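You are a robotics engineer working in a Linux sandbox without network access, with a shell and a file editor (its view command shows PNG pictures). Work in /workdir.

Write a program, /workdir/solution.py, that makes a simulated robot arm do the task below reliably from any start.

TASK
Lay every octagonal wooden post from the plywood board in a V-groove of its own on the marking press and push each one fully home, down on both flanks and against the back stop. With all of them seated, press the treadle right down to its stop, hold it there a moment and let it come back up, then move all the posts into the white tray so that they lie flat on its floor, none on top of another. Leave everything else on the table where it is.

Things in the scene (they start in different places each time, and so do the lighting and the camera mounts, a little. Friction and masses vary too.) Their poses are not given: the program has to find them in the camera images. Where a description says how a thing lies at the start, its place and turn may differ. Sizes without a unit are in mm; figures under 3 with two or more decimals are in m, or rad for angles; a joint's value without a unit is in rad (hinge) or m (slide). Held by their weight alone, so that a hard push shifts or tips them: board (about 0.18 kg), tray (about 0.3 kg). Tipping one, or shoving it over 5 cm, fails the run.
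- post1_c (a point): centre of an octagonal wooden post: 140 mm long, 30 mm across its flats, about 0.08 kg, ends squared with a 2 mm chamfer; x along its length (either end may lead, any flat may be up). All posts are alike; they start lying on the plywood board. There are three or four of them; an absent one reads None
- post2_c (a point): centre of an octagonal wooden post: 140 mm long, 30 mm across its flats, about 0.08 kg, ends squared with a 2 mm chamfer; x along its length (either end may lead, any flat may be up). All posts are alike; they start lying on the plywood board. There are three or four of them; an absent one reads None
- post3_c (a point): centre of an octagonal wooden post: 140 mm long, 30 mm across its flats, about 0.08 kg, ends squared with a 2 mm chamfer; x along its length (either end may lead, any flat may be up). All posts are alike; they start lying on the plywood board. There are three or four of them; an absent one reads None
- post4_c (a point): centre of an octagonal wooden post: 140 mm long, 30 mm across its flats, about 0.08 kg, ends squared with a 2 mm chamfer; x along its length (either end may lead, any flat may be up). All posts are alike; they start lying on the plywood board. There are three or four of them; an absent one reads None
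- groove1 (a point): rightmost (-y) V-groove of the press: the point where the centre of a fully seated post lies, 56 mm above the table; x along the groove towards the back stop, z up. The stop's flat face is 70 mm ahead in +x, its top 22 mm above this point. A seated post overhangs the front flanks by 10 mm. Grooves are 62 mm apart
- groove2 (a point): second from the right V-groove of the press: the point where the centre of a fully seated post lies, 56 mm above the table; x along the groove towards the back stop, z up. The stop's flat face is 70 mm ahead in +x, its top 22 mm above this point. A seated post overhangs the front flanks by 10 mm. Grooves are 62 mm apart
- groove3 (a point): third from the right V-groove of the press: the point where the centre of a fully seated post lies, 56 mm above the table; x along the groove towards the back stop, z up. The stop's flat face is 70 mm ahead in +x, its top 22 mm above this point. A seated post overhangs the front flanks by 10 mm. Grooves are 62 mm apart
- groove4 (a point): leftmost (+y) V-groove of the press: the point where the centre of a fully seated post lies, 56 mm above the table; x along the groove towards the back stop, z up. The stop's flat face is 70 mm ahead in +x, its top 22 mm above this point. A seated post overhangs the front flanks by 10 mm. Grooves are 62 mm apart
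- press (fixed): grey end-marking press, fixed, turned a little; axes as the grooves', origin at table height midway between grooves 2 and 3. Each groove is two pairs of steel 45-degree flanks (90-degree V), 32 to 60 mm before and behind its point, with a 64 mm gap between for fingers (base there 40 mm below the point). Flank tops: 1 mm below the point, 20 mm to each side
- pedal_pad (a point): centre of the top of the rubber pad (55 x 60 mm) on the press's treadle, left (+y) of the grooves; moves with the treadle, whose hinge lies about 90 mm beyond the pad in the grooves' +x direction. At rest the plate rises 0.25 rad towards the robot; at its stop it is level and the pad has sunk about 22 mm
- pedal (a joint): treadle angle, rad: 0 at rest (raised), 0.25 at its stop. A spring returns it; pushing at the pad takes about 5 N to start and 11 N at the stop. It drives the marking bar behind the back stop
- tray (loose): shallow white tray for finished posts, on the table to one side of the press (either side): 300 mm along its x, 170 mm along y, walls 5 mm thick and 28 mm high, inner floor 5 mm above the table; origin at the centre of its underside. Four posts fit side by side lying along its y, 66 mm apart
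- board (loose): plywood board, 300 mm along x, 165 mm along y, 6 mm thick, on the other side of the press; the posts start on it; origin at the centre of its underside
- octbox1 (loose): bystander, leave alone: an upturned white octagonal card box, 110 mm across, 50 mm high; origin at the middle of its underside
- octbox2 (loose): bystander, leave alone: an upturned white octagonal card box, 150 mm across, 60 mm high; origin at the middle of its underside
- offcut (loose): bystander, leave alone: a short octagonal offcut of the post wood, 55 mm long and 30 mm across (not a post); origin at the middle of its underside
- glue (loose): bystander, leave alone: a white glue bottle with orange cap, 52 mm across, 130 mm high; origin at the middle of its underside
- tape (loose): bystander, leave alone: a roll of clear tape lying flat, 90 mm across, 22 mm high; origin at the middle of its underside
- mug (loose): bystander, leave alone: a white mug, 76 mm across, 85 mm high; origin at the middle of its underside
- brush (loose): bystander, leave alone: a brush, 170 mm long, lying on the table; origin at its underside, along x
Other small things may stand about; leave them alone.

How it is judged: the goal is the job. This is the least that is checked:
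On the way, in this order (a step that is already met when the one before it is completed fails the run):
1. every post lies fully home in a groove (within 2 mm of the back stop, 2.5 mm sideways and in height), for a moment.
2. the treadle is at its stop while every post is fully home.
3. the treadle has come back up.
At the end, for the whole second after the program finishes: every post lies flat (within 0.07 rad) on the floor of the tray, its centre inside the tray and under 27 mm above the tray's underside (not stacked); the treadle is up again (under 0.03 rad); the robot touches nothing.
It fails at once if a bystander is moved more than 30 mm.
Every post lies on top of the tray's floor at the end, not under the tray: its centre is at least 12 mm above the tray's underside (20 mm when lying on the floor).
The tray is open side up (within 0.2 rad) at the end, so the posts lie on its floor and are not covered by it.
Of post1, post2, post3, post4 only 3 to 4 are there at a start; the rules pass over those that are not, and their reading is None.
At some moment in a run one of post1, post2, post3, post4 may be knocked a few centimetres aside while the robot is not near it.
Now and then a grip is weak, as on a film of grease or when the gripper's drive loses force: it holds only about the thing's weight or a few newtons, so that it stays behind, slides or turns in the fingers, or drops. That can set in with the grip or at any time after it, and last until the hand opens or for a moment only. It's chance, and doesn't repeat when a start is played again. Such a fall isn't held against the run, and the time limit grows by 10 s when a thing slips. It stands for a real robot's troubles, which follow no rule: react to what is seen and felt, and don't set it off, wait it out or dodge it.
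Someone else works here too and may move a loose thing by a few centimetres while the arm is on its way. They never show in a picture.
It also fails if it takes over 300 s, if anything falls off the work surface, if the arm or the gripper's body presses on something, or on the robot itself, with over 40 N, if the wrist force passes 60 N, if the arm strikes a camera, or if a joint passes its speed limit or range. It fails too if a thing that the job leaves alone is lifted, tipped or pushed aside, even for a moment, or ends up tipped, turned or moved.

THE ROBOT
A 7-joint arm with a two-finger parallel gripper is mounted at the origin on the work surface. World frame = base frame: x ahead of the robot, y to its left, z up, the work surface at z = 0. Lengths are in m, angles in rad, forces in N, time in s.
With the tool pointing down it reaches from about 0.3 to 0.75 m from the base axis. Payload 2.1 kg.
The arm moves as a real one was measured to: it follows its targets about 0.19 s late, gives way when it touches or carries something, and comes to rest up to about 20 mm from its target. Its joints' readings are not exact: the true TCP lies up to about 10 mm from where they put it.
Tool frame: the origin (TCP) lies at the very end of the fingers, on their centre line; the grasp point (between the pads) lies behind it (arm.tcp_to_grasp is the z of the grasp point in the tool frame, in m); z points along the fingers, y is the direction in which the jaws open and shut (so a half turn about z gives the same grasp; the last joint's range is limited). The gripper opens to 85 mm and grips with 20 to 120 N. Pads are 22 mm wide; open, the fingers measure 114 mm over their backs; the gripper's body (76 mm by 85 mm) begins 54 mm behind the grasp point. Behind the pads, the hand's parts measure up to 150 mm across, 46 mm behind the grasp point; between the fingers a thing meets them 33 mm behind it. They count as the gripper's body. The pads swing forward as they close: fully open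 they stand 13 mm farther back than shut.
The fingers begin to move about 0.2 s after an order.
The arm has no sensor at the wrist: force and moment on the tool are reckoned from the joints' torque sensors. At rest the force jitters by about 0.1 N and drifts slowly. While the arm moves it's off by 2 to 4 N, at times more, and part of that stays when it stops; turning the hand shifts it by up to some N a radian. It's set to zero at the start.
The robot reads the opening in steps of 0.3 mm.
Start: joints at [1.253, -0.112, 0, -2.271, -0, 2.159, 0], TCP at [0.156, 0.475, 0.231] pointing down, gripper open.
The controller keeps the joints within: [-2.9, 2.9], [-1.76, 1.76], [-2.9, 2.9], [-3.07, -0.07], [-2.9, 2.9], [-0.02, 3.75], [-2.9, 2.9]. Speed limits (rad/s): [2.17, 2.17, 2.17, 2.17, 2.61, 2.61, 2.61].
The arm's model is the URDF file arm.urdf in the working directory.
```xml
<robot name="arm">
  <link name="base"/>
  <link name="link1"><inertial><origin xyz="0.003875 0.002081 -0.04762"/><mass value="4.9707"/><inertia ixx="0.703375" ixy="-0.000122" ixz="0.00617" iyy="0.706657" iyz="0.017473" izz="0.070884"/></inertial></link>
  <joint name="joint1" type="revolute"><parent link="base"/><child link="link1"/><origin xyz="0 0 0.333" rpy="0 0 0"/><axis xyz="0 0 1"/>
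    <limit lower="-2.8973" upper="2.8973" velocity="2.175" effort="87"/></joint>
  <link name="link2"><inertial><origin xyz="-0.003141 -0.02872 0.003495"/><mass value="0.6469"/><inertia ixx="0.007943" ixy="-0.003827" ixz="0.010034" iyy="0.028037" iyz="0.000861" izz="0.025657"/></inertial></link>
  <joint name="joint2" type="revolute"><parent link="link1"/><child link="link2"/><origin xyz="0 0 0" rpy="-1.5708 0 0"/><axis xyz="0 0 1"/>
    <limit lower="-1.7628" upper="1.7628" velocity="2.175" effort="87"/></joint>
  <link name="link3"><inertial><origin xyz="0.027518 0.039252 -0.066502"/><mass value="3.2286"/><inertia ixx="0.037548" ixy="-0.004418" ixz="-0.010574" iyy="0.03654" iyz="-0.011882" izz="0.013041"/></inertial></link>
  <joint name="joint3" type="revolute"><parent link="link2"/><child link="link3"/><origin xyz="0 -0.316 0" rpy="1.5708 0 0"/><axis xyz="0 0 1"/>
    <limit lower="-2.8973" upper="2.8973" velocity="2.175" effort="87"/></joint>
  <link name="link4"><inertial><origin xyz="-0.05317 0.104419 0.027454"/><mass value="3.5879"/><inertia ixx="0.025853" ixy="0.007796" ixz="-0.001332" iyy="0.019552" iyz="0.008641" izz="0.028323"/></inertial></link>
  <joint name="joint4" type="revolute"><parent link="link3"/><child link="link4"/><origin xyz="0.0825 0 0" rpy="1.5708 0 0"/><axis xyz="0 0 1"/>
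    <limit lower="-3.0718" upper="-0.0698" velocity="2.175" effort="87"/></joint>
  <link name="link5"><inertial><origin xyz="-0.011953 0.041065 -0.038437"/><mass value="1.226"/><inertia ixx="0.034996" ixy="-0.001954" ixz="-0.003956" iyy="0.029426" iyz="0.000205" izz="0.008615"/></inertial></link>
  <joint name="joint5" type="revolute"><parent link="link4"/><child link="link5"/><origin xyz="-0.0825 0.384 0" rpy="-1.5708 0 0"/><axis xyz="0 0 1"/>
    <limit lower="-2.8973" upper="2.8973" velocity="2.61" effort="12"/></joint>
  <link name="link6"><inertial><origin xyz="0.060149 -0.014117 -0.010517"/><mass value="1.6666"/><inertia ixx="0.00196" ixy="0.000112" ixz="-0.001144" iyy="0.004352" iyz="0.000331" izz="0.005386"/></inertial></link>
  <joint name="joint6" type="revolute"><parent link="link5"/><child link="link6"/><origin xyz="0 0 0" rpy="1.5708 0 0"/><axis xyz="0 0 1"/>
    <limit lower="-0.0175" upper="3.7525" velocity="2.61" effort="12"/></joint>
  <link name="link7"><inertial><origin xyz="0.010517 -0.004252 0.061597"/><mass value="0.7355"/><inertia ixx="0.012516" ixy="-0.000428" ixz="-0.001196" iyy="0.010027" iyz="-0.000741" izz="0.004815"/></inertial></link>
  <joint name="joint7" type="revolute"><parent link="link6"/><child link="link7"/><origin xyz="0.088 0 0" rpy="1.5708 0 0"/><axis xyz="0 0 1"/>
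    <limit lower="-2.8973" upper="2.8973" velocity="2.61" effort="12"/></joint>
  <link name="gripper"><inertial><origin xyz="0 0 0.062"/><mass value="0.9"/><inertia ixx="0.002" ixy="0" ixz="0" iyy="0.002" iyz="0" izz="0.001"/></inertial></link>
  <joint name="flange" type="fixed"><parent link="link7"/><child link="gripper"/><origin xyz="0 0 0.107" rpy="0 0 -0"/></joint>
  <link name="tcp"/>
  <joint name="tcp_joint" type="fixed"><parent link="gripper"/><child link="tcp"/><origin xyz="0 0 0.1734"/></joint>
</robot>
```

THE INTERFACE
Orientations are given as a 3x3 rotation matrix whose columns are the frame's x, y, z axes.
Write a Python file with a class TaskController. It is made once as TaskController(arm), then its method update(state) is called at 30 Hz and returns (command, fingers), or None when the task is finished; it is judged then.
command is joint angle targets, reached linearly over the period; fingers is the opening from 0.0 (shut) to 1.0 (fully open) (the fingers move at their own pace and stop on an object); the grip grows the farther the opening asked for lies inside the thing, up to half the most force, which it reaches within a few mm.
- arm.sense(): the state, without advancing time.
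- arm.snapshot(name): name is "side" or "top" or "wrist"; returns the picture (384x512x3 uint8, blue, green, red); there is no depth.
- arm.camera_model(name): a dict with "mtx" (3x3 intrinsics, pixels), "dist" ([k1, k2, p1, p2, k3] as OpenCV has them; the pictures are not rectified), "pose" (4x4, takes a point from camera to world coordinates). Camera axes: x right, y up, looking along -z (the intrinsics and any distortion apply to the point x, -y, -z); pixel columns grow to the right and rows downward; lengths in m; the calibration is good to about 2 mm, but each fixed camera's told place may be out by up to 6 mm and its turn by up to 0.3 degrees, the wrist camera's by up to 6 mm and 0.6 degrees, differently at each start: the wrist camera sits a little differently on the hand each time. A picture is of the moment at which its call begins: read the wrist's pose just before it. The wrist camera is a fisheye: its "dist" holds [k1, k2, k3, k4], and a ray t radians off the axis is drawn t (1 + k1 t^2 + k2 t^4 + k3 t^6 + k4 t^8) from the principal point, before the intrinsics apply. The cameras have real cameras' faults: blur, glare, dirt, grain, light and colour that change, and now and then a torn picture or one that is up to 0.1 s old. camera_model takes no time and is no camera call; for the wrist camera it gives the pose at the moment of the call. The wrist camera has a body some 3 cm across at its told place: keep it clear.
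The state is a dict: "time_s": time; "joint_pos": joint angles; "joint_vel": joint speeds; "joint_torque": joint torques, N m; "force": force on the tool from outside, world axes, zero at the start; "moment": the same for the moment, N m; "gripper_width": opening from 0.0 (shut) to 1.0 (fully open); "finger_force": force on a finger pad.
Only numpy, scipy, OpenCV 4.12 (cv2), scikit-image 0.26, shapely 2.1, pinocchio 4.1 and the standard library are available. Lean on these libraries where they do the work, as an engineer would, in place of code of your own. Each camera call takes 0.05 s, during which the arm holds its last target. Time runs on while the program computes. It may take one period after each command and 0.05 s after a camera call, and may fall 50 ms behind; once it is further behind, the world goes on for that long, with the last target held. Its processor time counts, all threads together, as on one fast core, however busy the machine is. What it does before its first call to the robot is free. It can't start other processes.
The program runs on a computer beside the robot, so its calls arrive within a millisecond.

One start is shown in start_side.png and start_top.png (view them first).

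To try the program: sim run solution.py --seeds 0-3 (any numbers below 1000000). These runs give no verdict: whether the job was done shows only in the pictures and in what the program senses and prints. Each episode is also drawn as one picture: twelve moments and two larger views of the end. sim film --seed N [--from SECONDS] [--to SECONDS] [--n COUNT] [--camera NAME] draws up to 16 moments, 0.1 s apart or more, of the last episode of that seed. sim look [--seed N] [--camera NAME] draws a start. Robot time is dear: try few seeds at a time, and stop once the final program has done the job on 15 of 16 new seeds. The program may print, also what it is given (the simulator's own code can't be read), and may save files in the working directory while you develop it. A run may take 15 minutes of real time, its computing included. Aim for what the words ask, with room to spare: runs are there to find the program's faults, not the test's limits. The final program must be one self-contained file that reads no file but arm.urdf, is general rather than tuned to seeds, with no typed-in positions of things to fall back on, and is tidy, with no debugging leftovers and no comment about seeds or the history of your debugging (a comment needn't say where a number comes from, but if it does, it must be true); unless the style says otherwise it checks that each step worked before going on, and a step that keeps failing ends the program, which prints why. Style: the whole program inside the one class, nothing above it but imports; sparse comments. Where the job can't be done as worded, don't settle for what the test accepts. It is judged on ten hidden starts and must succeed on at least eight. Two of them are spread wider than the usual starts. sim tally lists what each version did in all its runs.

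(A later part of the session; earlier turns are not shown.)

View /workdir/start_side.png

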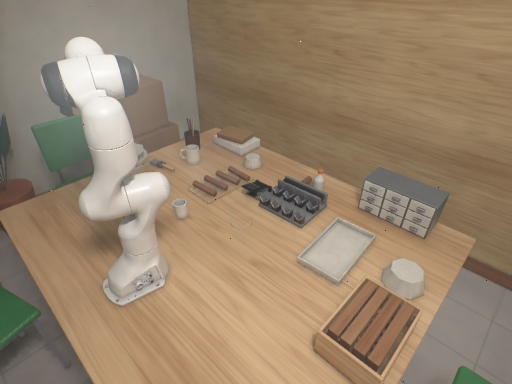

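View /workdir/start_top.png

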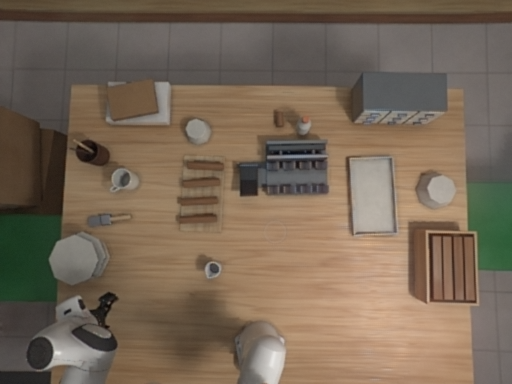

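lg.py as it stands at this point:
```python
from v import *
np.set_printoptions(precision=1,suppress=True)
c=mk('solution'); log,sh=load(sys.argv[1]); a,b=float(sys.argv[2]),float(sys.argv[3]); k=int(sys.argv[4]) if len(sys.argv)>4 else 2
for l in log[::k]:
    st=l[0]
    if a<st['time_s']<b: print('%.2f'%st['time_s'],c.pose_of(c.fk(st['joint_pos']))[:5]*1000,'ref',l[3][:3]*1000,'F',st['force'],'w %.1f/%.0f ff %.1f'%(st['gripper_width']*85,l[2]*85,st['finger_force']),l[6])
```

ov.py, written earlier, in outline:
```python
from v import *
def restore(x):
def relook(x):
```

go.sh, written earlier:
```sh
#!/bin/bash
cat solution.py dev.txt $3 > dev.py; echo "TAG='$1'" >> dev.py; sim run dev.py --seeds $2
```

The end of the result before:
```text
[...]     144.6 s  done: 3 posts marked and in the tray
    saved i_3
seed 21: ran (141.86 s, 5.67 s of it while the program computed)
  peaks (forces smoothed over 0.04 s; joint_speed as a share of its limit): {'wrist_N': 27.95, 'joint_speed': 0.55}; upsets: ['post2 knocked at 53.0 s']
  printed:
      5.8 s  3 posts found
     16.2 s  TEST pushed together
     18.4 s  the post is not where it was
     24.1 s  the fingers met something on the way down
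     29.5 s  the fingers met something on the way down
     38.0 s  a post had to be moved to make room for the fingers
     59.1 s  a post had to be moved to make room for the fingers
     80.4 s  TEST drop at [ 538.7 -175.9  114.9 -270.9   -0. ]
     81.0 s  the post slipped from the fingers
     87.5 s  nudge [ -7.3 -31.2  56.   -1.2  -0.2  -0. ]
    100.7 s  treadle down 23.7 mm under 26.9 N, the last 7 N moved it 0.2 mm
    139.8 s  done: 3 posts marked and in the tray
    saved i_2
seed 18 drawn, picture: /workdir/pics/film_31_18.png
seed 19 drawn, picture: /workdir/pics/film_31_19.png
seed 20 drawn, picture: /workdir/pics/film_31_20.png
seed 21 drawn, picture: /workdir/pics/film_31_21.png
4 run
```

```bash
cd /workdir; for f in 0 3; do awk '$1>16 && $1<64' d/i_$f.txt | sed 's/press \[.*grip/grip/'| cut -c1-110; echo; done; python3 lg.py i_3 18.4 20.4 3;  python3 lg.py i_0 25.6 28.4 3; python3 - <<'E'
from ov import *
ims=[]
for n,ts in (('i_0',(24,26,53,56,112)),('i_3',(18,21,46)),('i_1',(19,21,25,27))):
    sh=load(n)[1]
    for t in ts:
        i=[i for i,x in enumerate(sh) if x['t']>t and x['kind']=='look'][0]; ims+=panel(sh[i],i,red=False,z=1.6)
sheet(ims,3)
E
```

View /workdir/m.png

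```text
 16.7 SAY TEST pushed together
 18.6 look#4 at [  575.4  -315.     58.6 -1699.9     0. ] grip  known 4
 18.6       loose [ 567.1 -310.9   22.4 1451.     3.6]
 19.1 rake [  567.1  -310.9    11.4 -1690.6    -0. ] -0.009404532895386983 -1
 22.9 SAY a post had to be moved to make room for the fingers
 24.7 look#5 at [  535.5  -358.    170.  -1570.8     0. ] grip  known 4
 24.7       loose [ 601.3 -306.1   23.  1451.4    0.2] q 1.00
 24.7       loose [ 556.6 -311.7   23.9 1452.     0.2] q 1.00
 24.7       loose [ 508.9 -324.5   22.9 1518.6    0.3] q 1.00
 27.1 look#6 at [  504.6  -324.3    58.9 -1623.      0. ] grip  known 3
 27.1       loose [ 600.6 -305.7   22.9 1456.4    1.4]
 27.1       loose [ 556.7 -311.8   23.2 1457.2    1.7]
 27.1       loose [ 507.7 -325.    22.5 1512.7   -1. ]
 28.2 SAY the fingers met something on the way down
 30.0 look#7 at [  506.2  -363.3   170.  -1570.8     0. ] grip  known 3
 30.0       loose [ 601.2 -307.3   23.1 1452.3    0.2] q 1.00
 30.0       loose [ 557.1 -313.1   23.3 1452.8    0.2] q 1.00
 30.0       loose [ 510.9 -326.    23.1 1516.     0.1] q 1.00
 32.3 look#8 at [  556.7  -313.1    59.3 -1688.8     0. ] grip  known 3
 32.3       loose [ 600.  -303.8   22.5 1451.3    2.3]
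 32.3       loose [ 509.6 -324.4   22.8 1510.7    1.1]
 32.3       loose [ 555.  -310.1   23.7 1455.1    2.3]
 39.1 look#10 at [548.8  49.1  97.9 -64.2   0. ] grip [11.4 -0.4  9.9 -0.7 -2.1] known 2
 46.2 look#11 at [  600.   -303.8    58.5 -1690.3     0. ] grip  known 3
 46.2       loose [ 508.5 -322.4   22.4 1538.8    2.4]
 46.2       loose [ 603.2 -303.3   21.9 1451.9    5.1]
 51.1 SAY TEST drop at [541.6 -16.7 115.1 -74.6  -0. ]
 51.6 SAY the post slipped from the fingers
 53.5 look#13 at [618.6 -29.9 153.3 -62.6   0. ] grip  known 2
 53.5       groove [-10.    0.3  -0.   -0.5  -0. ] q 1.15
 53.5       groove [ 0.3  0.6 -0.   0.9 -0.1] q 1.15
 56.6 look#14 at [  508.8  -310.5    58.4 -1602.8     0. ] grip  known 3
 56.6       loose [ 506.1 -325.9   22.2 1523.5    2.1]
 57.9 SAY the fingers met something on the way down
 59.7 look#15 at [  507.5  -389.4   170.  -1570.8     0. ] grip  known 3
 59.7       loose [ 510.4 -326.2   23.1 1526.9    0.1] q 1.00
 62.0 look#16 at [  509.8  -338.2    59.1 -1614.7     0. ] grip  known 3
 62.0       loose [ 508.8 -324.8   22.9 1534.2    4. ]
 63.3 SAY the fingers met something on the way down

 16.1 SAY TEST pushed together
 17.9 look#4 at [  383.5  -348.2    57.1 -1552.5     0. ] grip  known 3
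 17.9       loose [ 388.9 -344.5   21.5 1647.1   -0.7]
 20.2 SAY the fingers met something on the way down
 21.9 look#5 at [  393.5  -380.9   170.  -1570.8     0. ] grip  known 3
 21.9       loose [ 346.7 -356.    21.2 1644.8    0.4] q 1.00
 21.9       loose [ 375.8 -348.1   22.2 1650.6    0.2] q 1.00
 21.9       loose [ 406.7 -339.    21.2 1646.8    0.1] q 0.95
 24.3 look#6 at [  411.4  -338.6    57.2 -1494.8     0. ] grip  known 3
 24.3       loose [ 346.6 -354.9   21.2 1651.4    1.4]
 24.3       loose [ 373.7 -346.4   21.8 1645.8    2. ]
 24.3       loose [ 405.4 -336.5   21.4 1653.1   -1.1]
 24.8 rake [  406.4  -348.4    10.4 -1488.5     0. ] -0.009428954225462026 1
 28.5 SAY a post had to be moved to make room for the fingers
 30.3 look#7 at [  435.2  -393.8   170.  -1570.8     0. ] grip  known 3
 30.3       loose [ 418.7 -337.    21.6 1650.7    0.1] q 1.00
 30.3       loose [ 348.8 -354.8   22.6 1639.6   -0.1] q 1.00
 30.3       loose [ 375.6 -347.    22.2 1647.6    0.2] q 1.00
 32.9 look#8 at [  423.2  -336.7    57.6 -1490.9     0. ] grip  known 3
 32.9       loose [ 346.6 -354.6   22.2 1646.3    1.6]
 32.9       loose [ 373.8 -346.2   21.9 1645.7    1.5]
 32.9       loose [ 418.2 -335.3   21.3 1651.9    1.6]
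 39.8 look#10 at [488.7  38.4  96.2 -30.8   0. ] grip [-12.7  -1.    9.3  12.   -5.1] known 2
 46.9 look#11 at [  341.9  -355.     58.2 -1495.3     0. ] grip  known 3
 46.9       loose [ 369.1 -348.6   22.4 1642.8    0.6]
 46.9       loose [ 340.7 -356.6   21.6 1644.4    2.4]
 49.0 SAY the fingers met something on the way down
 50.8 look#12 at [  338.2  -420.1   170.  -1570.8     0. ] grip  known 3
 50.8       loose [ 371.9 -352.3   22.3 1660.4   -0.1] q 1.00
 50.8       loose [ 341.5 -358.4   22.1 1640.    -0.1] q 0.99
 53.3 look#13 at [  376.6  -351.8    58.3 -1481.2     0. ] grip  known 3
 53.3       loose [ 338.3 -356.    21.9 1641.5    1.5]
 53.3       loose [ 370.6 -349.1   22.7 1672.    -2.9]
 53.7 rake [  371.8  -361.1    11.6 -1469.6     0. ] -0.008591081917534714 1
 57.5 SAY a post had to be moved to make room for the fingers
 59.3 look#14 at [  400.6  -406.4   170.  -1570.8     0. ] grip  known 3
 59.3       loose [ 383.6 -349.6   22.6 1658.9    0.1] q 1.00
 59.3       loose [ 340.6 -356.8   21.2 1639.3    0.1] q 1.00
 61.8 look#15 at [  389.   -361.2    58.6 -1482.7     0. ] grip  known 3
 61.8       loose [ 340.4 -355.3   21.3 1643.     5.5]
 61.8       loose [ 383.5 -348.    22.5 1662.5    2.4]

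18.48 [  386.6  -342.6    56.7 -1531.5     1.4] ref [ 392.3 -332.9   57.4] F [ 2.6 -7.5  1.1] w 46.9/42 ff 0.0 [0. 0. 0.]
18.57 [  391.3  -335.6    56.9 -1505.6     1.3] ref [ 392.7 -332.2   57.4] F [ 2.5 -5.4  2.2] w 42.6/42 ff 0.0 [0. 0. 0.]
18.68 [  393.3  -332.8    57.3 -1496.3     1. ] ref [ 392.7 -332.2   56.8] F [ 2.7 -6.1  2.3] w 42.6/42 ff 0.0 [0. 0. 0.]
18.77 [  393.6  -332.1    57.2 -1494.9     1. ] ref [ 392.7 -332.2   54.7] F [ 2.6 -6.   1.9] w 42.6/42 ff 0.0 [0. 0. 0.]
18.88 [  393.5  -331.7    56.3 -1494.4     0.9] ref [ 392.7 -332.2   50.9] F [ 3.5 -5.1  1.5] w 42.6/42 ff 0.0 [0. 0. 0.]
18.98 [  393.4  -331.5    53.4 -1494.3     0.7] ref [ 392.7 -332.2   45.8] F [ 3.9 -5.1  1.7] w 42.6/42 ff 0.0 [0. 0. 0.]
19.07 [  393.3  -331.5    48.8 -1494.4     0.5] ref [ 392.7 -332.2   40.2] F [ 3.3 -5.4  2.8] w 42.6/42 ff 0.0 [0. 0. 0.]
19.18 [  393.2  -331.5    43.2 -1494.4     0.3] ref [ 392.7 -332.2   35.1] F [ 3.5 -5.8  0.7] w 42.6/42 ff 0.0 [0. 0. 0.]
19.27 [  393.2  -331.5    38.  -1494.1    -0.1] ref [ 393.2 -331.5   38. ] F [-3.3  1.1 33. ] w 42.6/60 ff 18.0 [0. 0. 0.]
19.38 [  394.1  -331.9    38.9 -1493.5    -1.9] ref [ 393.2 -331.5   38. ] F [ 2.2 -5.2 -0.4] w 42.6/60 ff 0.6 [0. 0. 0.]
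19.48 [  394.1  -331.5    40.3 -1492.8    -1.4] ref [ 393.2 -331.5   38. ] F [ 1.  -5.6 -0.1] w 42.6/60 ff 0.0 [0. 0. 0.]
19.57 [  394.1  -331.4    40.3 -1492.7    -1.3] ref [ 393.2 -331.5   38. ] F [ 1.9 -5.4  0.7] w 55.5/60 ff 0.0 [0. 0. 0.]
19.68 [  394.1  -331.4    40.3 -1492.7    -1.3] ref [ 393.2 -331.5   38. ] F [ 2.  -5.3  0.6] w 60.5/44 ff 0.0 [0. 0. 0.]
19.77 [  394.1  -331.4    40.3 -1492.7    -1.3] ref [ 393.2 -331.5   38. ] F [ 2.2 -5.1  0.5] w 60.5/44 ff 0.0 [0. 0. 0.]
19.88 [  394.1  -331.4    40.3 -1492.7    -1.3] ref [ 393.2 -331.5   38. ] F [ 1.8 -5.   0.3] w 52.2/44 ff 0.0 [0. 0. 0.]
19.98 [  394.1  -331.4    40.3 -1492.7    -1.3] ref [ 393.2 -331.5   37.7] F [ 2.2 -5.1  0.6] w 44.5/44 ff 0.0 [0. 0. 0.]
20.07 [  394.1  -331.4    40.3 -1492.6    -1.3] ref [ 393.2 -331.6   34.8] F [ 2.  -4.9  1.1] w 44.5/44 ff 0.0 [0. 0. 0.]
20.18 [  393.5  -330.9    37.8 -1492.4     0.5] ref [ 393.5 -330.9   37.9] F [-0.  -3.9 16.1] w 44.5/44 ff 9.1 [0. 0. 0.]
20.27 [  394.   -331.1    38.3 -1492.9    -1. ] ref [ 393.5 -330.9   41.2] F [ 0.2 -4.1  4.7] w 44.5/44 ff 2.8 [0. 0. 0.]
20.38 [  393.8  -330.6    40.4 -1493.9    -0.7] ref [ 393.5 -330.9   51.8] F [ 2.4 -6.1 -0.8] w 44.5/44 ff 0.0 [0. 0. 0.]
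25.68 [  518.   -338.6   134.9 -1602.      0.6] ref [ 507.5 -327.4  119. ] F [ 4.1 -1.5  1.1] w 54.9/55 ff 0.0 [0. 0. 0.]
25.77 [  511.3  -330.7   122.4 -1613.6     0.1] ref [ 504.9 -324.5  114.2] F [ 3.2 -1.6 -0.1] w 54.9/55 ff 0.0 [0. 0. 0.]
25.88 [  507.1  -325.9   115.5 -1620.1    -0.3] ref [ 504.6 -324.3  113.8] F [ 3.2 -3.1 -0.9] w 54.9/55 ff 0.0 [0. 0. 0.]
25.98 [  505.6  -324.4   114.  -1621.8    -0.2] ref [ 504.6 -324.3  111. ] F [ 4.4 -2.   0. ] w 54.9/55 ff 0.0 [0. 0. 0.]
26.07 [  504.8  -323.9   112.8 -1622.      0.2] ref [ 504.6 -324.3  102.3] F [ 3.6 -1.5  1.4] w 54.9/55 ff 0.0 [0. 0. 0.]
26.18 [  504.1  -323.5   106.9 -1622.2     0.3] ref [ 504.6 -324.3   88.8] F [ 2.2 -2.1  2.2] w 54.9/55 ff 0.0 [0. 0. 0.]
26.27 [  503.8  -323.3    95.4 -1622.3     0. ] ref [ 504.6 -324.3   74.6] F [ 2.8 -1.1  1.4] w 54.9/55 ff 0.0 [0. 0. 0.]
26.38 [  503.9  -323.4    81.5 -1622.3    -0.4] ref [ 504.6 -324.3   63.9] F [ 4.  -3.  -0.1] w 54.9/55 ff 0.0 [0. 0. 0.]
26.48 [  504.1  -323.6    69.2 -1622.3    -0.7] ref [ 504.6 -324.3   59.3] F [ 3.6 -1.6  0.4] w 54.9/55 ff 0.0 [0. 0. 0.]
26.57 [  504.3  -323.7    62.  -1622.3    -0.8] ref [ 504.6 -324.3   58.9] F [ 2.4 -1.2 -0.6] w 54.9/55 ff 0.0 [0. 0. 0.]
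26.68 [  504.2  -323.7    59.7 -1622.3    -0.6] ref [ 504.6 -324.3   58.9] F [ 2.  -2.1  0.6] w 54.9/55 ff 0.0 [0. 0. 0.]
26.77 [  504.1  -323.6    59.1 -1622.3    -0.3] ref [ 504.6 -324.3   58.9] F [ 1.9 -1.8  1.4] w 54.9/55 ff 0.0 [0. 0. 0.]
26.88 [  504.   -323.5    58.8 -1622.3    -0.1] ref [ 504.6 -324.3   58.9] F [ 2.1 -1.1  1.1] w 54.9/55 ff 0.0 [0. 0. 0.]
26.98 [  504.   -323.5    58.7 -1622.3    -0.1] ref [ 504.6 -324.3   58.9] F [ 2.2 -0.9  1.3] w 54.9/55 ff 0.0 [0. 0. 0.]
27.07 [  504.   -323.5    58.7 -1622.3    -0.1] ref [ 504.6 -324.1   58.9] F [ 2.1 -1.1  1.2] w 54.9/45 ff 0.0 [0. 0. 0.]
27.32 [  504.   -323.5    58.7 -1622.3    -0.1] ref [ 504.7 -319.7   58.7] F [ 2.1 -1.1  1. ] w 54.9/45 ff 0.0 [0. 0. 0.]
27.43 [  504.4  -321.8    58.5 -1623.9    -0. ] ref [ 504.7 -313.6   58.5] F [ 3.5 -2.4  0.7] w 54.9/45 ff 0.0 [0. 0. 0.]
27.52 [  504.9  -316.5    57.9 -1627.6    -0.1] ref [ 504.7 -312.8   58.5] F [ 4.6 -2.5 -0.2] w 44.9/45 ff 0.0 [0. 0. 0.]
27.62 [  505.   -314.1    57.8 -1629.1    -0.3] ref [ 504.7 -312.8   57.8] F [ 4.1 -2.5 -0.4] w 44.5/45 ff 0.0 [0. 0. 0.]
27.73 [  504.9  -313.8    57.6 -1629.1    -0.2] ref [ 504.7 -312.8   55.1] F [ 4.  -2.9  0.5] w 44.5/45 ff 0.0 [0. 0. 0.]
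27.82 [  504.6  -313.3    56.4 -1629.     -0.2] ref [ 504.7 -312.8   50. ] F [ 3.8 -2.8  1.2] w 44.5/45 ff 0.0 [0. 0. 0.]
27.93 [  504.5  -313.     52.9 -1628.9    -0.4] ref [ 504.7 -312.8   43.1] F [ 3.9 -1.6  0.9] w 44.5/45 ff 0.0 [0. 0. 0.]
28.02 [  504.5  -312.8    46.9 -1628.8    -0.5] ref [ 504.7 -312.8   35. ] F [ 3.6 -1.7  1.5] w 44.5/45 ff 0.0 [0. 0. 0.]
28.12 [  504.5  -312.8    39.3 -1628.8    -0.7] ref [ 504.7 -312.8   26.9] F [ 3.6 -1.6  1.6] w 44.5/45 ff 0.0 [0. 0. 0.]
28.23 [  506.5  -313.2    39.  -1629.4    -2.8] ref [ 506.2 -313.3   39.7] F [ 0.5 -0.7 14.4] w 44.5/45 ff 7.5 [0. 0. 0.]
28.32 [  507.6  -313.6    41.8 -1629.4    -3.4] ref [ 506.2 -313.3   45.2] F [ 5.5 -1.9  2.6] w 44.5/45 ff 0.0 [0. 0. 0.]
```

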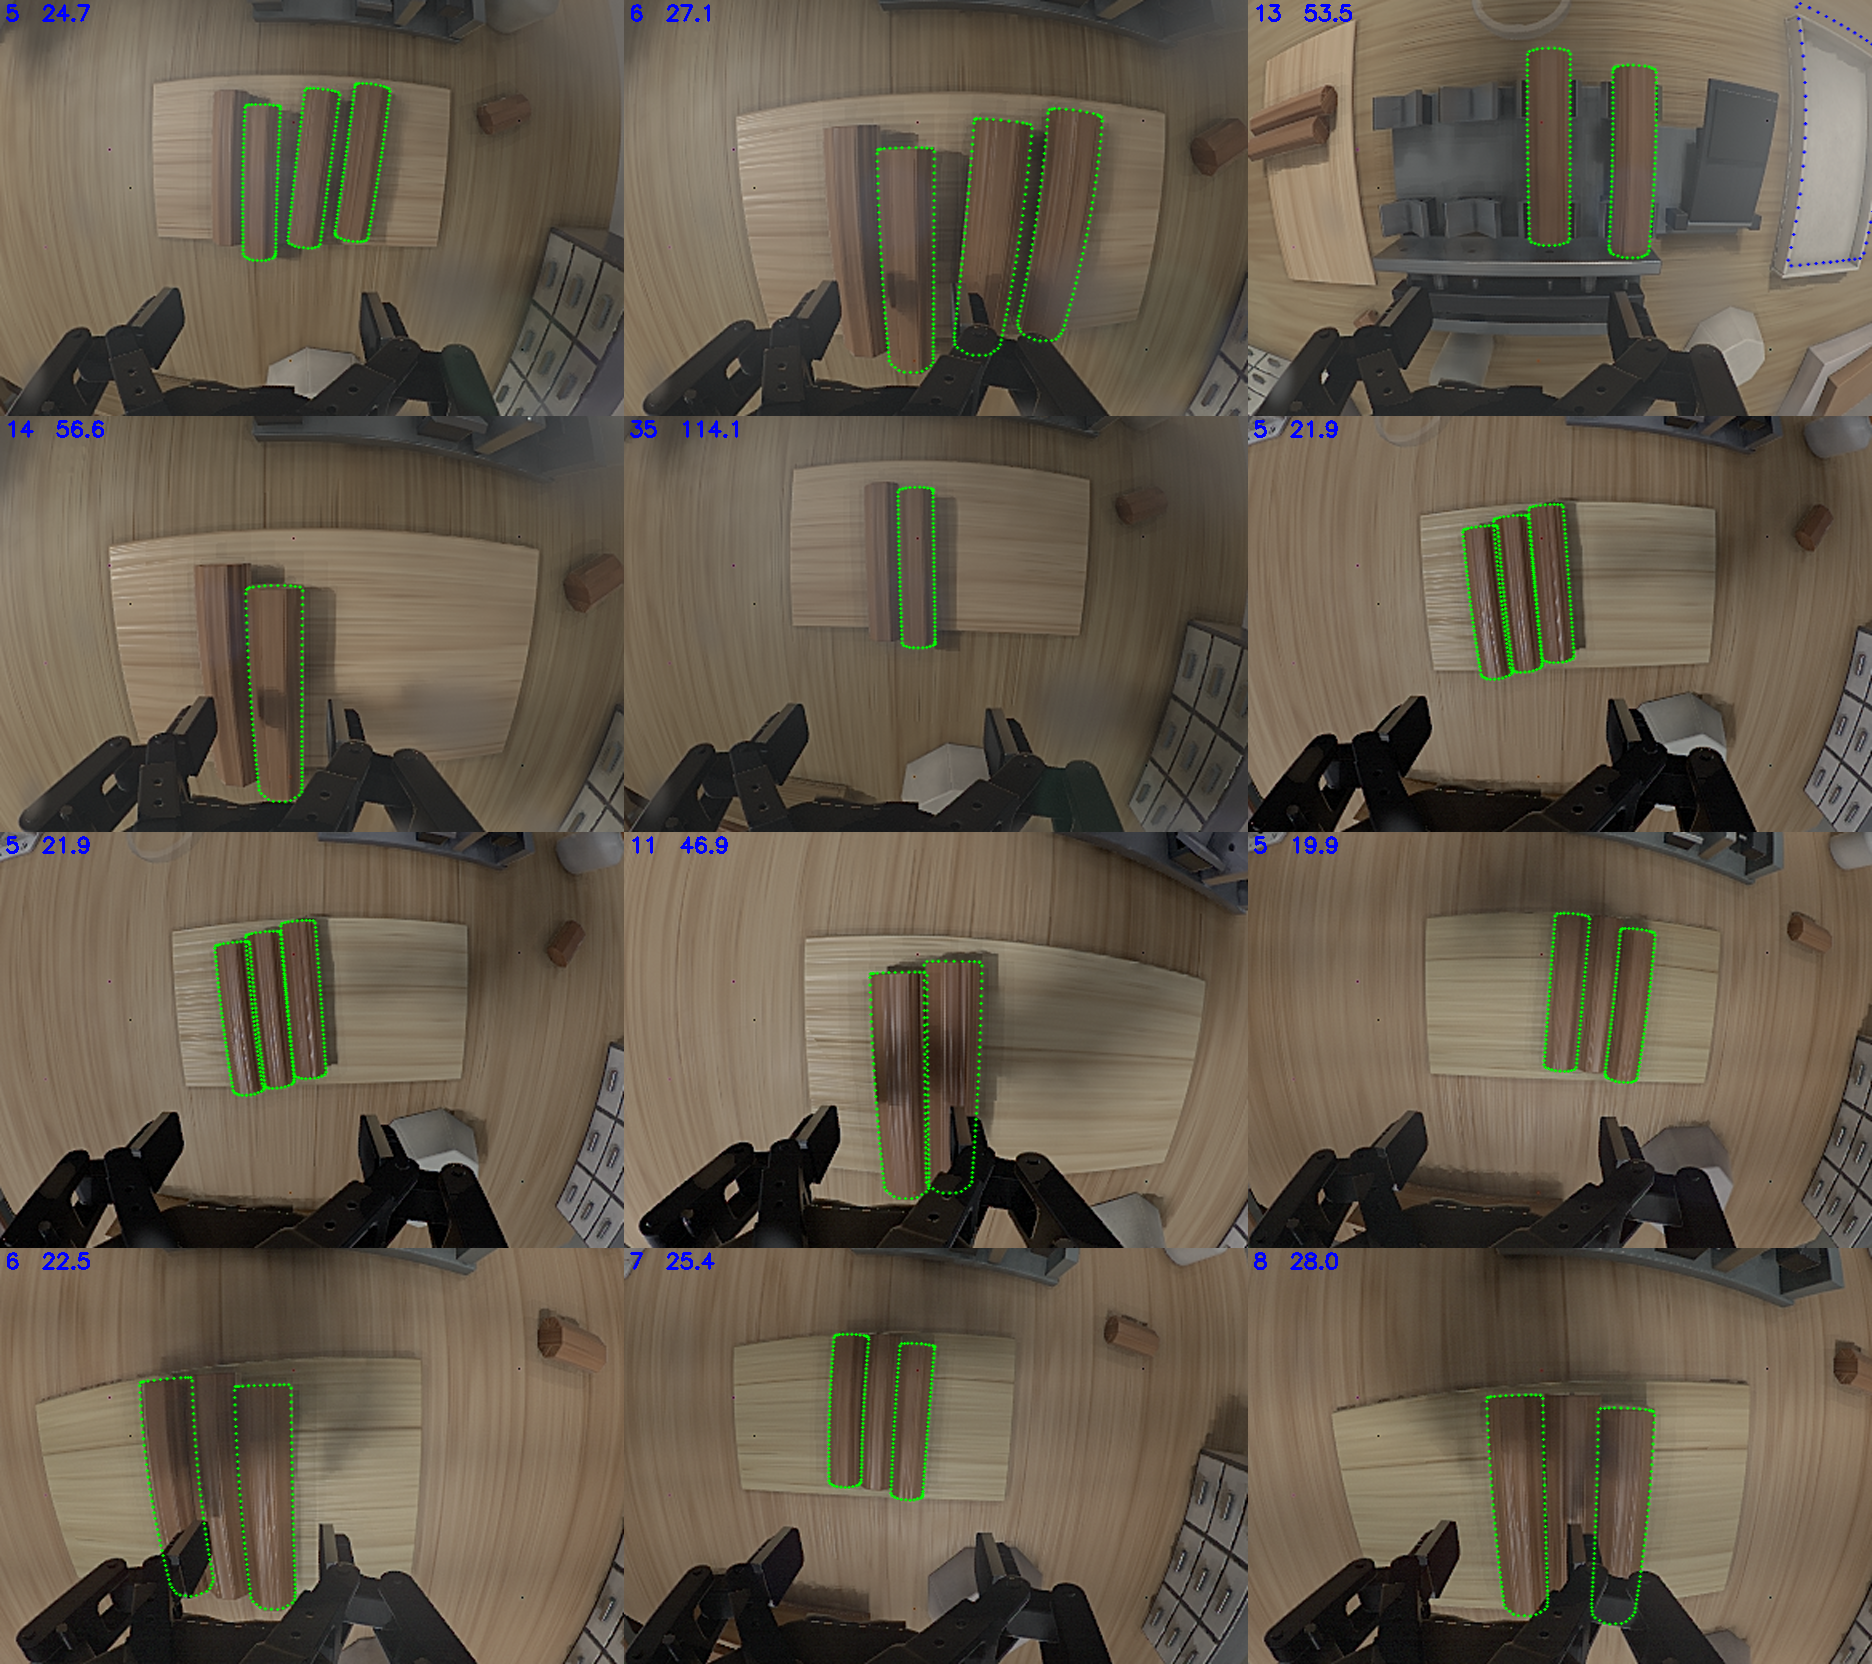

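```bash
cd /workdir && cat solution.py | head -560
```

```bash
cd /workdir && tail -n +561 solution.py
```

```bash
cd /workdir && cat go.sh dev.txt ed.py t4.py ov.py adj.txt; sim tally | tail -30
```

```text
from collections import deque
from itertools import product
from types import SimpleNamespace

import cv2
import numpy as np
import pinocchio as pin
from shapely import LineString, Polygon, affinity, box


class TaskController:
    """Poses are (x, y, z, yaw, pitch, roll) in the world as the joint readings put it; trailing zeros may be left out."""

    class Setback(Exception):
        """A step went wrong and can be tried again."""

    class Stop(Exception):
        """The job cannot go on."""

    DT = 1 / 30
    # Stiffness, damping and friction of the arm, fitted to its logged motion.
    JOINT_K = np.array([40, 30, 50, 25, 35, 25, 10])
    JOINT_D = np.array([4, 6, 5, 5, 3, 2, 1])
    FLANGE_K = np.repeat([377, 14.3], 3)
    FLANGE_D = np.repeat([33, 1.8], 3)
    FRICTION = np.array([.74, 1.1, 0, .9, .6, .8, .43])
    TORQUE_BIAS = np.array([.04, -.07, 0, -.24, 0, .03, .08])

    OPEN = .085
    GRIP_DEPTH = .011  # from the TCP up to a held post's axis
    CARRY = .112
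    FINGER_THICKNESS = (.025, .035, .045, .065), (.009, .014, .026, .04)  # by height above the tip
    # Shapes, each in its own frame.
    GROOVES = (-.093, -.031, .031, .093)
    SEAT = .056
    PAD = np.array([-.033, .185, .0675])
    SLOTS = (-.093, -.031, .031, .093)
    PRESS_OUTLINE = np.array([(-62, -118), (138, -118), (138, 118), (55, 118), (55, 222), (-68, 222), (-68, 150),
                              (-35, 150), (-35, 118), (-62, 118)]) / 1000
    TRAY_OUTLINE = np.array([(-150, -85), (150, -85), (150, 85), (-150, 85)]) / 1000
    POST_OUTLINE = np.array([(-70, -16), (70, -16), (70, 16), (-70, 16)]) / 1000
    POST_CORNERS = np.array([(x, .01624 * np.cos(a), .01624 * np.sin(a))
                             for x in (-.07, .07) for a in np.pi / 8 * np.arange(1, 16, 2)])

    def __init__(self, arm):
        cv2.setNumThreads(1)
        self.model = pin.buildModelFromUrdf("arm.urdf")
        self.data = self.model.createData()
        self.tcp, self.flange = self.model.getFrameId("tcp"), self.model.getFrameId("gripper")
        self.press_edges, self.treadle_edges = self.press_model()
        self.arm = arm
        self.state = arm.sense()
        self.q = self.state["joint_pos"].copy()
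        self.mount = np.linalg.inv(self.fk(self.q)) @ arm.camera_model("wrist")["pose"]
        self.ref = self.here()
        self.past = deque([self.q] * 6, 6)
        self.forces = deque([self.state["force"]], 3)
        self.trim, self.sliding = np.zeros(7), np.zeros(7)
        self.held_axes, self.push = np.ones(6), np.zeros(3)
        self.opening, self.holding = self.OPEN, False
        self.press = self.tray = self.board = self.source = self.grip = None
        self.posts, self.clutter, self.failed_grasps = [], [], []
        self.count, self.setbacks = 3, 0
        self.tray_seen = self.trodden = self.treadle_up = False
        self.steps = self.job()

    def update(self, state):
        self.state = state
        self.forces.append(state["force"])
        try:
            if state["time_s"] > 297:
                raise self.Stop("out of time")
            next(self.steps)
        except StopIteration:
            return None
        except (self.Stop, self.Setback) as why:
            self.say(f"stopped: {why}")
            return None
        return self.servo(), self.opening / self.OPEN

    def say(self, text):
        print(f"{self.state['time_s']:5.1f} s  {text}")

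    # ---- The job ----

    def job(self):
        yield from self.survey()
        for _ in range(3):
            yield from self.load()
            yield from self.attempt(self.tread())
            if (yield from self.marked()):
                break
        else:
            raise self.Stop("the treadle could not be worked with every post home")
        yield from self.unload()
        self.say(f"done: {self.count} posts marked and in the tray")

    def survey(self):
        self.locate_from_above()
        frames = []
        for i, _ in enumerate(self.move(self.press_viewpoint() + [0, 0, .04, 0, 0])):
            if i % 8 == 0:
                frames.append(self.arm.snapshot("wrist"))
            yield
        self.calibrate(np.mean(frames, 0))
        for _ in range(3):
            yield from self.wait(.3)
            if self.find_press(self.picture("wrist"), (.026, .026, .01, .09)):
                break
        else:
            raise self.Stop("the wrist camera cannot make out the press")
        self.count = int(np.clip((yield from self.look_over(self.board, 4)), 3, 4))
        self.say(f"{len(self.posts)} posts found")

    def load(self):
        nudges, board_checked = 0, self.count == 4
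        while True:
            loose = [p for p in self.posts if self.groove_of(p) is None]
            if loose:
                yield from self.transfer(loose, self.seat)
                continue
            if not board_checked:
                board_checked = True
                yield from self.look_over(self.board, 4)
                continue
            yield from self.inspect_press()
            seated = [p for p in self.posts if self.groove_of(p) is not None]
            self.count = max(self.count, len(seated))
            short = [p for p in seated if not self.is_home(p, .0016)]
            if len(seated) < len(self.posts):
                continue
            if len(seated) < self.count:
                yield from self.search()
            elif short and nudges < 2:
                nudges += 1
                for post in short:
                    yield from self.attempt(self.nudge(post))
            elif all(self.is_home(p) for p in seated):
                return
            else:
                self.setback("a post will not go home")
                yield from self.transfer([p for p in seated if not self.is_home(p)], self.seat)

    def marked(self):
        yield from self.inspect_press()
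        return self.trodden and self.treadle_up and sum(self.is_home(p) for p in self.posts) >= self.count

    def unload(self):
        while True:
            left = [p for p in self.posts if not self.in_tray(p)]
            if left:
                astray = [p for p in self.posts if self.in_tray(p) and not self.in_slot(p) and self.grasp(p).room > 0]
                yield from self.transfer(astray or left, self.lay)
                continue
            yield from self.look_over(self.tray)
            if all(map(self.in_tray, self.posts)):
                if len(self.posts) >= self.count:
                    return
                yield from self.search()

    def search(self):
        self.setback("a post is missing")
        places = [self.ref, self.board, self.press, self.tray]
        places += [p[:2] - (.16, 0) for p in (self.tray, self.press, self.board)]
        places += [p[:2] + (.14, 0) for p in (self.board, self.press, self.tray)]
        for place in places:
            yield from self.look_over(place)
            if len(self.posts) >= self.count:
                return
        self.failed_grasps.clear()

    def setback(self, why):
        self.say(why)
        self.setbacks += 1
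        if self.setbacks > 14:
            raise self.Stop(f"too many setbacks, the last: {why}")

    def attempt(self, step):
        try:
            yield from step
        except self.Setback as why:
            self.setback(why)
            yield from self.recover()

    def transfer(self, posts, deliver):
        def carry():
            post = max(posts, key=lambda p: self.grasp(p).merit)
            if self.stray(post):
                yield from self.look_over(post)
                post = min(self.posts, key=lambda p: np.linalg.norm(p[:2] - post[:2]), default=post)
                if not self.stray(post):
                    return
            yield from self.pick(post)
            yield from deliver()
        yield from self.attempt(carry())

    def recover(self):
        """Put back what is held, let go, and look at where things went wrong."""
        self.relax()
        spots = [self.ref]
        if self.holding:
            try:
                yield from self.rise(self.CARRY + .04)
                yield from self.travel(np.r_[self.source[:2], self.ref[2], self.source[3:]])
                yield from self.move(self.source, .05, touch=5)
            except self.Setback:
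                self.relax()
            self.holding = False
            spots = [self.ref] + spots * bool(np.linalg.norm(self.ref[:2] - spots[0][:2]) > .08)
        if self.opening == 0 and self.width() > .01:
            yield from self.jaws(self.width() + .012)
        for spot in spots:
            yield from self.look_over(spot)

    # ---- Handling ----

    def pick(self, post):
        plan = self.grasp(post)
        self.opening = max(plan.opening, .055)
        self.failed_grasps.append(plan.centred)
        yield from self.travel(plan.hover)
        view = yield from self.look()
        self.refresh(view, [p for p in self.others(post) if self.body(p).distance(self.body(post)) < .06])
        others, post = self.others(post), self.track(view, post)
        if post is None:
            raise self.Setback("the post is not where it was")
        self.posts = others + [post]
        plan = self.grasp(post)
        self.opening = plan.opening
        yield from self.move(plan.hover)
        if plan.room < 0 and self.failures(post, .08) % 3:
            yield from self.rake(plan)
        yield from self.jaws(plan.opening)
        if plan.room < .005:  # shoulder the neighbour aside with the back of a finger
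            yield from self.move(plan.pose + (0, 0, self.GRIP_DEPTH + .007, 0, 0), .03, touch=4)
            yield from self.jaws(plan.opening + .018)
            yield from self.jaws(plan.opening + .002)
        if (yield from self.move(plan.pose, .045, touch=6)) and self.ref[2] > plan.pose[2] + .007:
            raise self.Setback("the fingers met something on the way down")
        self.source = plan.centred
        self.opening = 0
        yield from self.move(np.r_[plan.centred[:2], self.ref[2:]])
        yield from self.jaws(0)
        self.posts = self.others(post)
        if not .027 < self.width() < .036:
            raise self.Setback("the jaws did not close on a post")
        self.holding = True
        self.failed_grasps.pop()
        self.grip = self.pose_of(np.linalg.inv(self.frame(self.here())) @ self.frame(plan.post))
        self.grip[[1, 3, 5]] = 0
        yield from self.rise()
        self.check_grip(self.picture("wrist"))

    def rake(self, plan):
        """Roll a post away from what it lies against, with the shut fingers on its top."""
        yield from self.jaws(0)
        top = plan.centred + (0, 0, self.GRIP_DEPTH + .015, 0, 0)
        away = np.r_[self.frame(top)[:3, 1] * plan.free_side * .028, 0, 0]
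        yield from self.move(np.r_[top[:2], plan.hover[2:]])
        if not (yield from self.move(top + (0, 0, .003, 0, 0), .05, touch=4)) or self.ref[2] < top[2] + .008:
            self.held_axes = np.array([1, 1, 0, 1, 1, 1])
            yield from self.lean(top - (0, 0, .002, 0, 0), (0, 0, -3), .5)
            yield from self.lean(self.ref + away, self.push, 1.5)
            yield from self.lean(self.ref + (0, 0, .015, 0, 0), (0, 0, 0), .5)
        raise self.Setback("a post had to be moved to make room for the fingers")

    def hand_for(self, target):
        """The hand pose that puts the held post at target."""
        grip = self.grip.copy()
        grip[4] *= abs(grip[4]) > .08
        return self.pose_of(self.frame(target) @ np.linalg.inv(self.frame(grip)))[:5]

    def seat(self):
        groove = self.free_groove()
        yield from self.travel(self.hand_for(self.on_press(-.006, groove, self.SEAT + .05)))
        yield from self.look()
        fingers_fit = abs(self.grip[0]) < .015  # else they would stand on the flanks: let go just above, and nudge later
        goal = self.hand_for(self.on_press(-.006, groove, self.SEAT + (.002 if fingers_fit else .013)))
        yield from self.move(np.r_[goal[:2], self.ref[2], goal[3:]])
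        if (yield from self.move(goal, .05, touch=6)) and self.ref[2] > goal[2] + .011:
            raise self.Setback("the post met something above the groove")
        if fingers_fit:
            ahead = self.frame(self.press)[:3, 0]
            self.held_axes = np.array([0, 0, 0, 1, 1, 0])
            yield from self.lean(self.ref - [0, 0, .003, 0, 0], (0, 0, -2), .3)
            yield from self.lean(self.ref + np.r_[ahead * .008, 0, 0], ahead * 9 - (0, 0, 3), .7)
            yield from self.wait(.3)
            yield from self.lean(self.here(), ahead * 3 - (0, 0, 1), .3)
        yield from self.release(self.on_press(0, groove, self.SEAT))

    def release(self, post):
        self.holding = False
        self.posts.append(post)
        self.opening = .044
        yield from self.wait(.2)
        yield from self.lean(self.ref, (0, 0, 0), .2)
        yield from self.jaws(.044)
        self.held_axes = np.ones(6)
        yield from self.rise()

    def nudge(self, post):
        """Push a post that lies in its groove against the stop, with the shut fingers on its end."""
        x, groove = self.within(self.press, post)[0], self.groove_of(post)
        self.opening = 0
        yield from self.travel(self.on_press(x - .092, groove, .1)[:5])
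        yield from self.jaws(0)
        if (yield from self.move(self.on_press(x - .092, groove, .049)[:5], .08, touch=6)):
            raise self.Setback("the fingers met something in front of the groove")
        self.held_axes = np.array([0, 1, 1, 1, 1, 1])
        yield from self.move(self.on_press(-.081, groove, .049)[:5], .03)
        yield from self.lean(self.ref, self.frame(self.press)[:3, 0] * 9, .5)
        yield from self.wait(.4)
        yield from self.lean(self.on_press(-.092, groove, .049)[:5], (0, 0, 0), .5)
        self.held_axes = np.ones(6)
        yield from self.rise()

    def tread(self):
        self.trodden = False
        self.opening = 0
        pad = self.on_press(*self.PAD)[:5]
        yield from self.travel(pad + [0, 0, .012, 0, 0])
        yield from self.jaws(0)
        rest = self.force()[2]
        self.held_axes = np.array([0, 1, 0, 1, 1, 1])
        yield from self.lean(self.on_press(*(self.PAD - (.004, 0, .022)))[:5], (0, 0, -16), 1.4)
        yield from self.wait(.5)
        before = self.here()[2]
        yield from self.lean(self.ref, (0, 0, -23), .4)
        yield from self.wait(1)
        sunk, give, load = pad[2] - self.here()[2], before - self.here()[2], self.force()[2] - rest
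        self.say(f"treadle down {sunk * 1000:.1f} mm under {load:.1f} N, the last 7 N moved it {give * 1000:.1f} mm")
        yield from self.lean(pad + [0, 0, .012, 0, 0], (0, 0, 0), 1.4)
        self.held_axes = np.ones(6)
        if sunk < .016 or give > .003 or load < 14:
            raise self.Setback("the treadle did not reach its stop")
        self.trodden = True

    def lay(self):
        slot = self.free_slot()
        for looks in range(4):
            top = max([self.tray[2] + .028] + [p[2] + .015 + .07 * abs(p[4]) for p in self.posts
                                               if np.linalg.norm(p[:2] - slot[:2]) < .12])
            yield from self.travel(self.hand_for(slot) + [0, 0, top - self.tray[2] + .02, 0, 0])
            view = yield from self.look()
            if not self.tray_seen:
                raise self.Setback("the wrist camera cannot make out the tray")
            near = [p for p in self.posts if self.in_tray(p) and np.linalg.norm(p[:2] - slot[:2]) < .1]
            # A post that has gone out of sight may be under the one in the hand.
            was, slot = slot, self.free_slot(avoid=[slot] if self.refresh(view, near) and not looks else [])
            if np.linalg.norm(slot[:2] - was[:2]) < .012 and abs(slot[3] - was[3]) < .1:
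                break
        else:
            raise self.Setback("the place in the tray keeps changing")
        goal = self.hand_for(slot)
        yield from self.move(np.r_[goal[:2], self.ref[2], goal[3:]])
        if (yield from self.move(goal - [0, 0, .001, 0, 0], .045, touch=5)) and self.ref[2] > goal[2] + .011:
            raise self.Setback("the post met something above the tray's floor")
        self.held_axes = np.array([1, 1, 0, 1, 1, 1])
        yield from self.release(slot)

    # ---- Where things are, and where they fit ----

    def on_press(self, x, y, z):
        return np.r_[self.place(self.press, np.array([x, y, z])), self.press[3], 0, 0]

    def within(self, base, post):
        """A post's pose in another thing's frame."""
        T = np.linalg.inv(self.frame(base)) @ self.frame(post)
        return self.pose_of(T if T[0, 0] > 0 else T @ self.frame((0, 0, 0, np.pi)))

    def groove_of(self, post):
        x, y, z, yaw, pitch, _ = self.within(self.press, post)
        groove = min(self.GROOVES, key=lambda g: abs(g - y))
        if -.056 < x < .006 and abs(y - groove) < .005 and abs(z - self.SEAT) < .007 and max(abs(yaw), abs(pitch)) < .07:
            return groove
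        return None

    def is_home(self, post, tolerance=.0024):
        groove, (x, y, *_) = self.groove_of(post), self.within(self.press, post)
        return groove is not None and x > -tolerance and abs(y - groove) < .0025

    def in_tray(self, post):
        ends = self.place(self.within(self.tray, post), np.array([(-.07, 0, 0), (.07, 0, 0)]))
        return bool((np.abs(ends[:, :2]) < (.14, .083)).all() and ends[:, 2].max() < .03)

    def in_slot(self, post):
        x, _, _, yaw, *_ = self.within(self.tray, post)
        return abs(np.cos(yaw)) < .15 and min(abs(x - s) for s in self.SLOTS) < .01

    def shadow(self, pose, shape):
        return affinity.translate(affinity.rotate(shape, pose[3], (0, 0), True), *pose[:2])

    def body(self, post):
        return self.shadow(post, box(-.07, -.015, .07, .015))

    def others(self, post):
        return [p for p in self.posts if np.linalg.norm(p[:3] - post[:3]) > .02]

    def room_for(self, pose, avoid=()):
        return min((self.body(pose).distance(self.body(p)) for p in [*self.posts, *avoid]), default=1)

    def free_groove(self):
        order = self.GROOVES[::1 if self.within(self.press, self.board)[1] > 0 else -1]
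        groove = max(order, key=lambda g: min(self.room_for(self.on_press(0, g, 0)), .02))
        if self.room_for(self.on_press(0, groove, 0)) < .005:
            raise self.Setback("no groove is free")
        return groove

    def free_slot(self, avoid=()):
        def slot(x):
            centre = self.place(self.tray, np.array([x, 0, .02]))
            return self.facing(np.r_[centre, self.tray[3] + np.pi / 2, 0, 0])
        for x in self.SLOTS:
            if self.room_for(slot(x), avoid) > .018:
                return slot(x)
        best = max(map(slot, np.arange(-.114, .115, .003)), key=lambda pose: min(self.room_for(pose), .03))
        if self.room_for(best) < .006:
            raise self.Setback("no room in the tray")
        return best

    def facing(self, pose):
        """The same post with the end leading that points away from the robot."""
        pose = np.r_[pose, 0, 0][:6]
        turns = np.round((np.arctan2(pose[1], pose[0]) - pose[3]) / np.pi)
        pose[3] += turns * np.pi
        pose[4] *= (-1) ** turns
        return pose

    def on_bench(self, post):
        """Whether a post lies level on the table, the board or the tray's floor."""
        return abs(post[2] - self.press[2] - .019) < .007 and abs(post[4]) < .03

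    def stray(self, post):
        on_board = (np.abs(post[:2] - self.board[:2]) < (.17, .07)).all()
        return not on_board and self.groove_of(post) is None and not self.in_tray(post)

    def failures(self, pose, radius):
        return sum(np.linalg.norm(pose[:2] - spot[:2]) < radius for spot in self.failed_grasps)

    def obstacles(self, post):
        """Footprints and heights of the things round a post."""
        press = [(box(x, g - .024, x + .028, g + .024), .055) for g in self.GROOVES for x in (-.06, .032)]
        press += [(box(.07, -.118, .138, .118), .078), (box(-.068, .15, -.005, .222), .07),
                  (box(-.005, .14, .06, .23), .052), (box(-.062, -.118, .07, .15), .016)]
        walls = box(-.15, -.085, .15, .085) - box(-.145, -.08, .145, .08)
        return ([(self.shadow(self.press, shape), self.press[2] + h) for shape, h in press]
                + [(self.shadow(self.tray, walls), self.tray[2] + .028)]
                + [(self.body(p), p[2] + .015 + .07 * abs(p[4])) for p in self.others(post)]
                + [(shape, .06) for shape in self.clutter if self.stray(post)])

    def grasp(self, post):
        """The place along a post, nearest its middle, at which both fingers have room and have not failed before."""
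        things, post = self.obstacles(post), self.facing(post)
        pitch = np.clip(post[4], -.4, .4) * (abs(post[4]) > .06)
        plans = []
        for shift in (0, -.012, .012, -.025, .025):  # farther out, the post would swing down
            centre = self.place(post, np.array([shift, 0, 0]))
            centred = np.r_[self.place([*centre, post[3], pitch], np.array([0, 0, -self.GRIP_DEPTH])), post[3], pitch]
            gaps = []
            for side in (1, -1):
                lane = self.shadow(centred, box(-.014, side * .0155, .014, side * .09))
                flank = self.shadow(centred, LineString([(-.014, side * .015), (.014, side * .015)]))
                gaps.append(min([.04] + [flank.distance(lane & shape) - np.interp(top - centred[2], *self.FINGER_THICKNESS)
                                         for shape, top in things if top > centred[2] + .002 and lane.intersects(shape)]))
            left, right = np.clip(np.array(gaps) / 2, .0015, .011)
            hand = self.shadow(centred, box(-.025, -.055, .025, .055))
            clear = max([post[2] + .036 + .07 * abs(pitch)] + [top + .015 for shape, top in things if hand.intersects(shape)])
            pose = centred + np.r_[self.frame(centred)[:3, 1] * (left - right) / 2, 0, 0]
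            room = min(gaps) - .002
            merit = min(room, .008) - .1 * abs(shift) if room > 0 else .3 * room + .1 * (max(gaps) - abs(shift)) - .02
            merit += .1 * max(post[2] - .062, 0) + .02 * abs(pitch) - .012 * self.failures(centred, .008)
            plans.append(SimpleNamespace(post=post, pose=pose, centred=centred, hover=np.r_[pose[:2], clear, pose[3:]], room=room,
                                         opening=.03 + left + right, free_side=1 if gaps[0] > gaps[1] else -1, merit=merit))
            if merit >= .008:
                break
        return max(plans, key=lambda plan: plan.merit)

    # ---- Motion ----

    @staticmethod
    def frame(pose):
        p = np.zeros(6)
        p[:len(pose)] = pose
        T = np.eye(4)
        T[:3, :3], T[:3, 3] = pin.rpy.rpyToMatrix(p[5], p[4], p[3]), p[:3]
        return T

    @staticmethod
    def pose_of(T):
        return np.r_[T[:3, 3], pin.rpy.matrixToRpy(T[:3, :3])[::-1]]

    def place(self, pose, points):
        T = self.frame(pose)
        return points @ T[:3, :3].T + T[:3, 3]

    def fk(self, q):
        pin.framesForwardKinematics(self.model, self.data, q)
        return self.data.oMf[self.tcp].homogeneous.copy()

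    def jacobian(self, q, frame):
        return pin.computeFrameJacobian(self.model, self.data, q, frame, pin.LOCAL_WORLD_ALIGNED)

    @staticmethod
    def twist(goal, T):
        return np.r_[goal[:3, 3] - T[:3, 3], pin.log3(goal[:3, :3] @ T[:3, :3].T)]

    def joint_step(self, q, twist):
        J = self.jacobian(q, self.tcp)
        J[:, 2] = 0
        return J.T @ np.linalg.solve(J @ J.T + 1e-4 * np.eye(6), twist)

    def ik(self, pose, seed):
        goal, q = self.frame([*pose, np.pi]), seed.copy()
        for _ in range(40):
            error = self.twist(goal, self.fk(q))
            if np.abs(error).max() < 1e-6:
                break
            step = self.joint_step(q, error)
            q += step * min(1, .4 / np.abs(step).max())
        return q

    def here(self):
        return self.pose_of(self.fk(self.state["joint_pos"]))[:5]

    def width(self):
        return self.state["gripper_width"] * self.OPEN

    def force(self):
        return np.mean(self.forces, 0)

    def servo(self):
        """Joint targets that make the soft arm follow self.ref and exert self.push."""
        self.q = self.ik(self.ref, self.q)
        self.past.append(self.q)
        q0, q1, q2 = list(self.past)[-3:]
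        v, a = (q2 - q0) / (2 * self.DT), np.clip((q2 - 2 * q1 + q0) / self.DT ** 2, -6, 6)
        T = self.fk(self.state["joint_pos"])
        axes = np.kron(np.eye(2), T[:3, :3])
        due = self.fk(.75 * self.past[1] + .25 * self.past[0])
        error = self.joint_step(self.state["joint_pos"], axes @ (self.held_axes * (axes.T @ self.twist(due, T))))
        self.trim = np.clip(self.trim + self.DT * np.clip(error, -.02, .02), -.05, .05)
        self.sliding = np.clip(self.sliding + self.DT * (1000 * v + 200 * error), -1, 1)
        J = self.jacobian(q1, self.flange)
        K = np.diag(self.JOINT_K) + J.T * self.FLANGE_K @ J
        D = np.diag(self.JOINT_D) + J.T * self.FLANGE_D @ J
        weight = pin.computeGeneralizedGravity(self.model, self.data, q1).copy()
        torque = (pin.rnea(self.model, self.data, q1, v, a) - .96 * weight + .045 * a + D @ v + self.TORQUE_BIAS
                  + self.FRICTION * self.sliding + self.jacobian(q1, self.tcp)[:3].T @ self.push)
        return q1 + self.trim + np.linalg.solve(K, torque)

    def tick(self):
        yield
        if self.holding and self.width() < .022:
            self.holding = False
            raise self.Setback("the post slipped from the fingers")

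    def wait(self, seconds):
        for _ in range(round(seconds / self.DT)):
            yield from self.tick()
```

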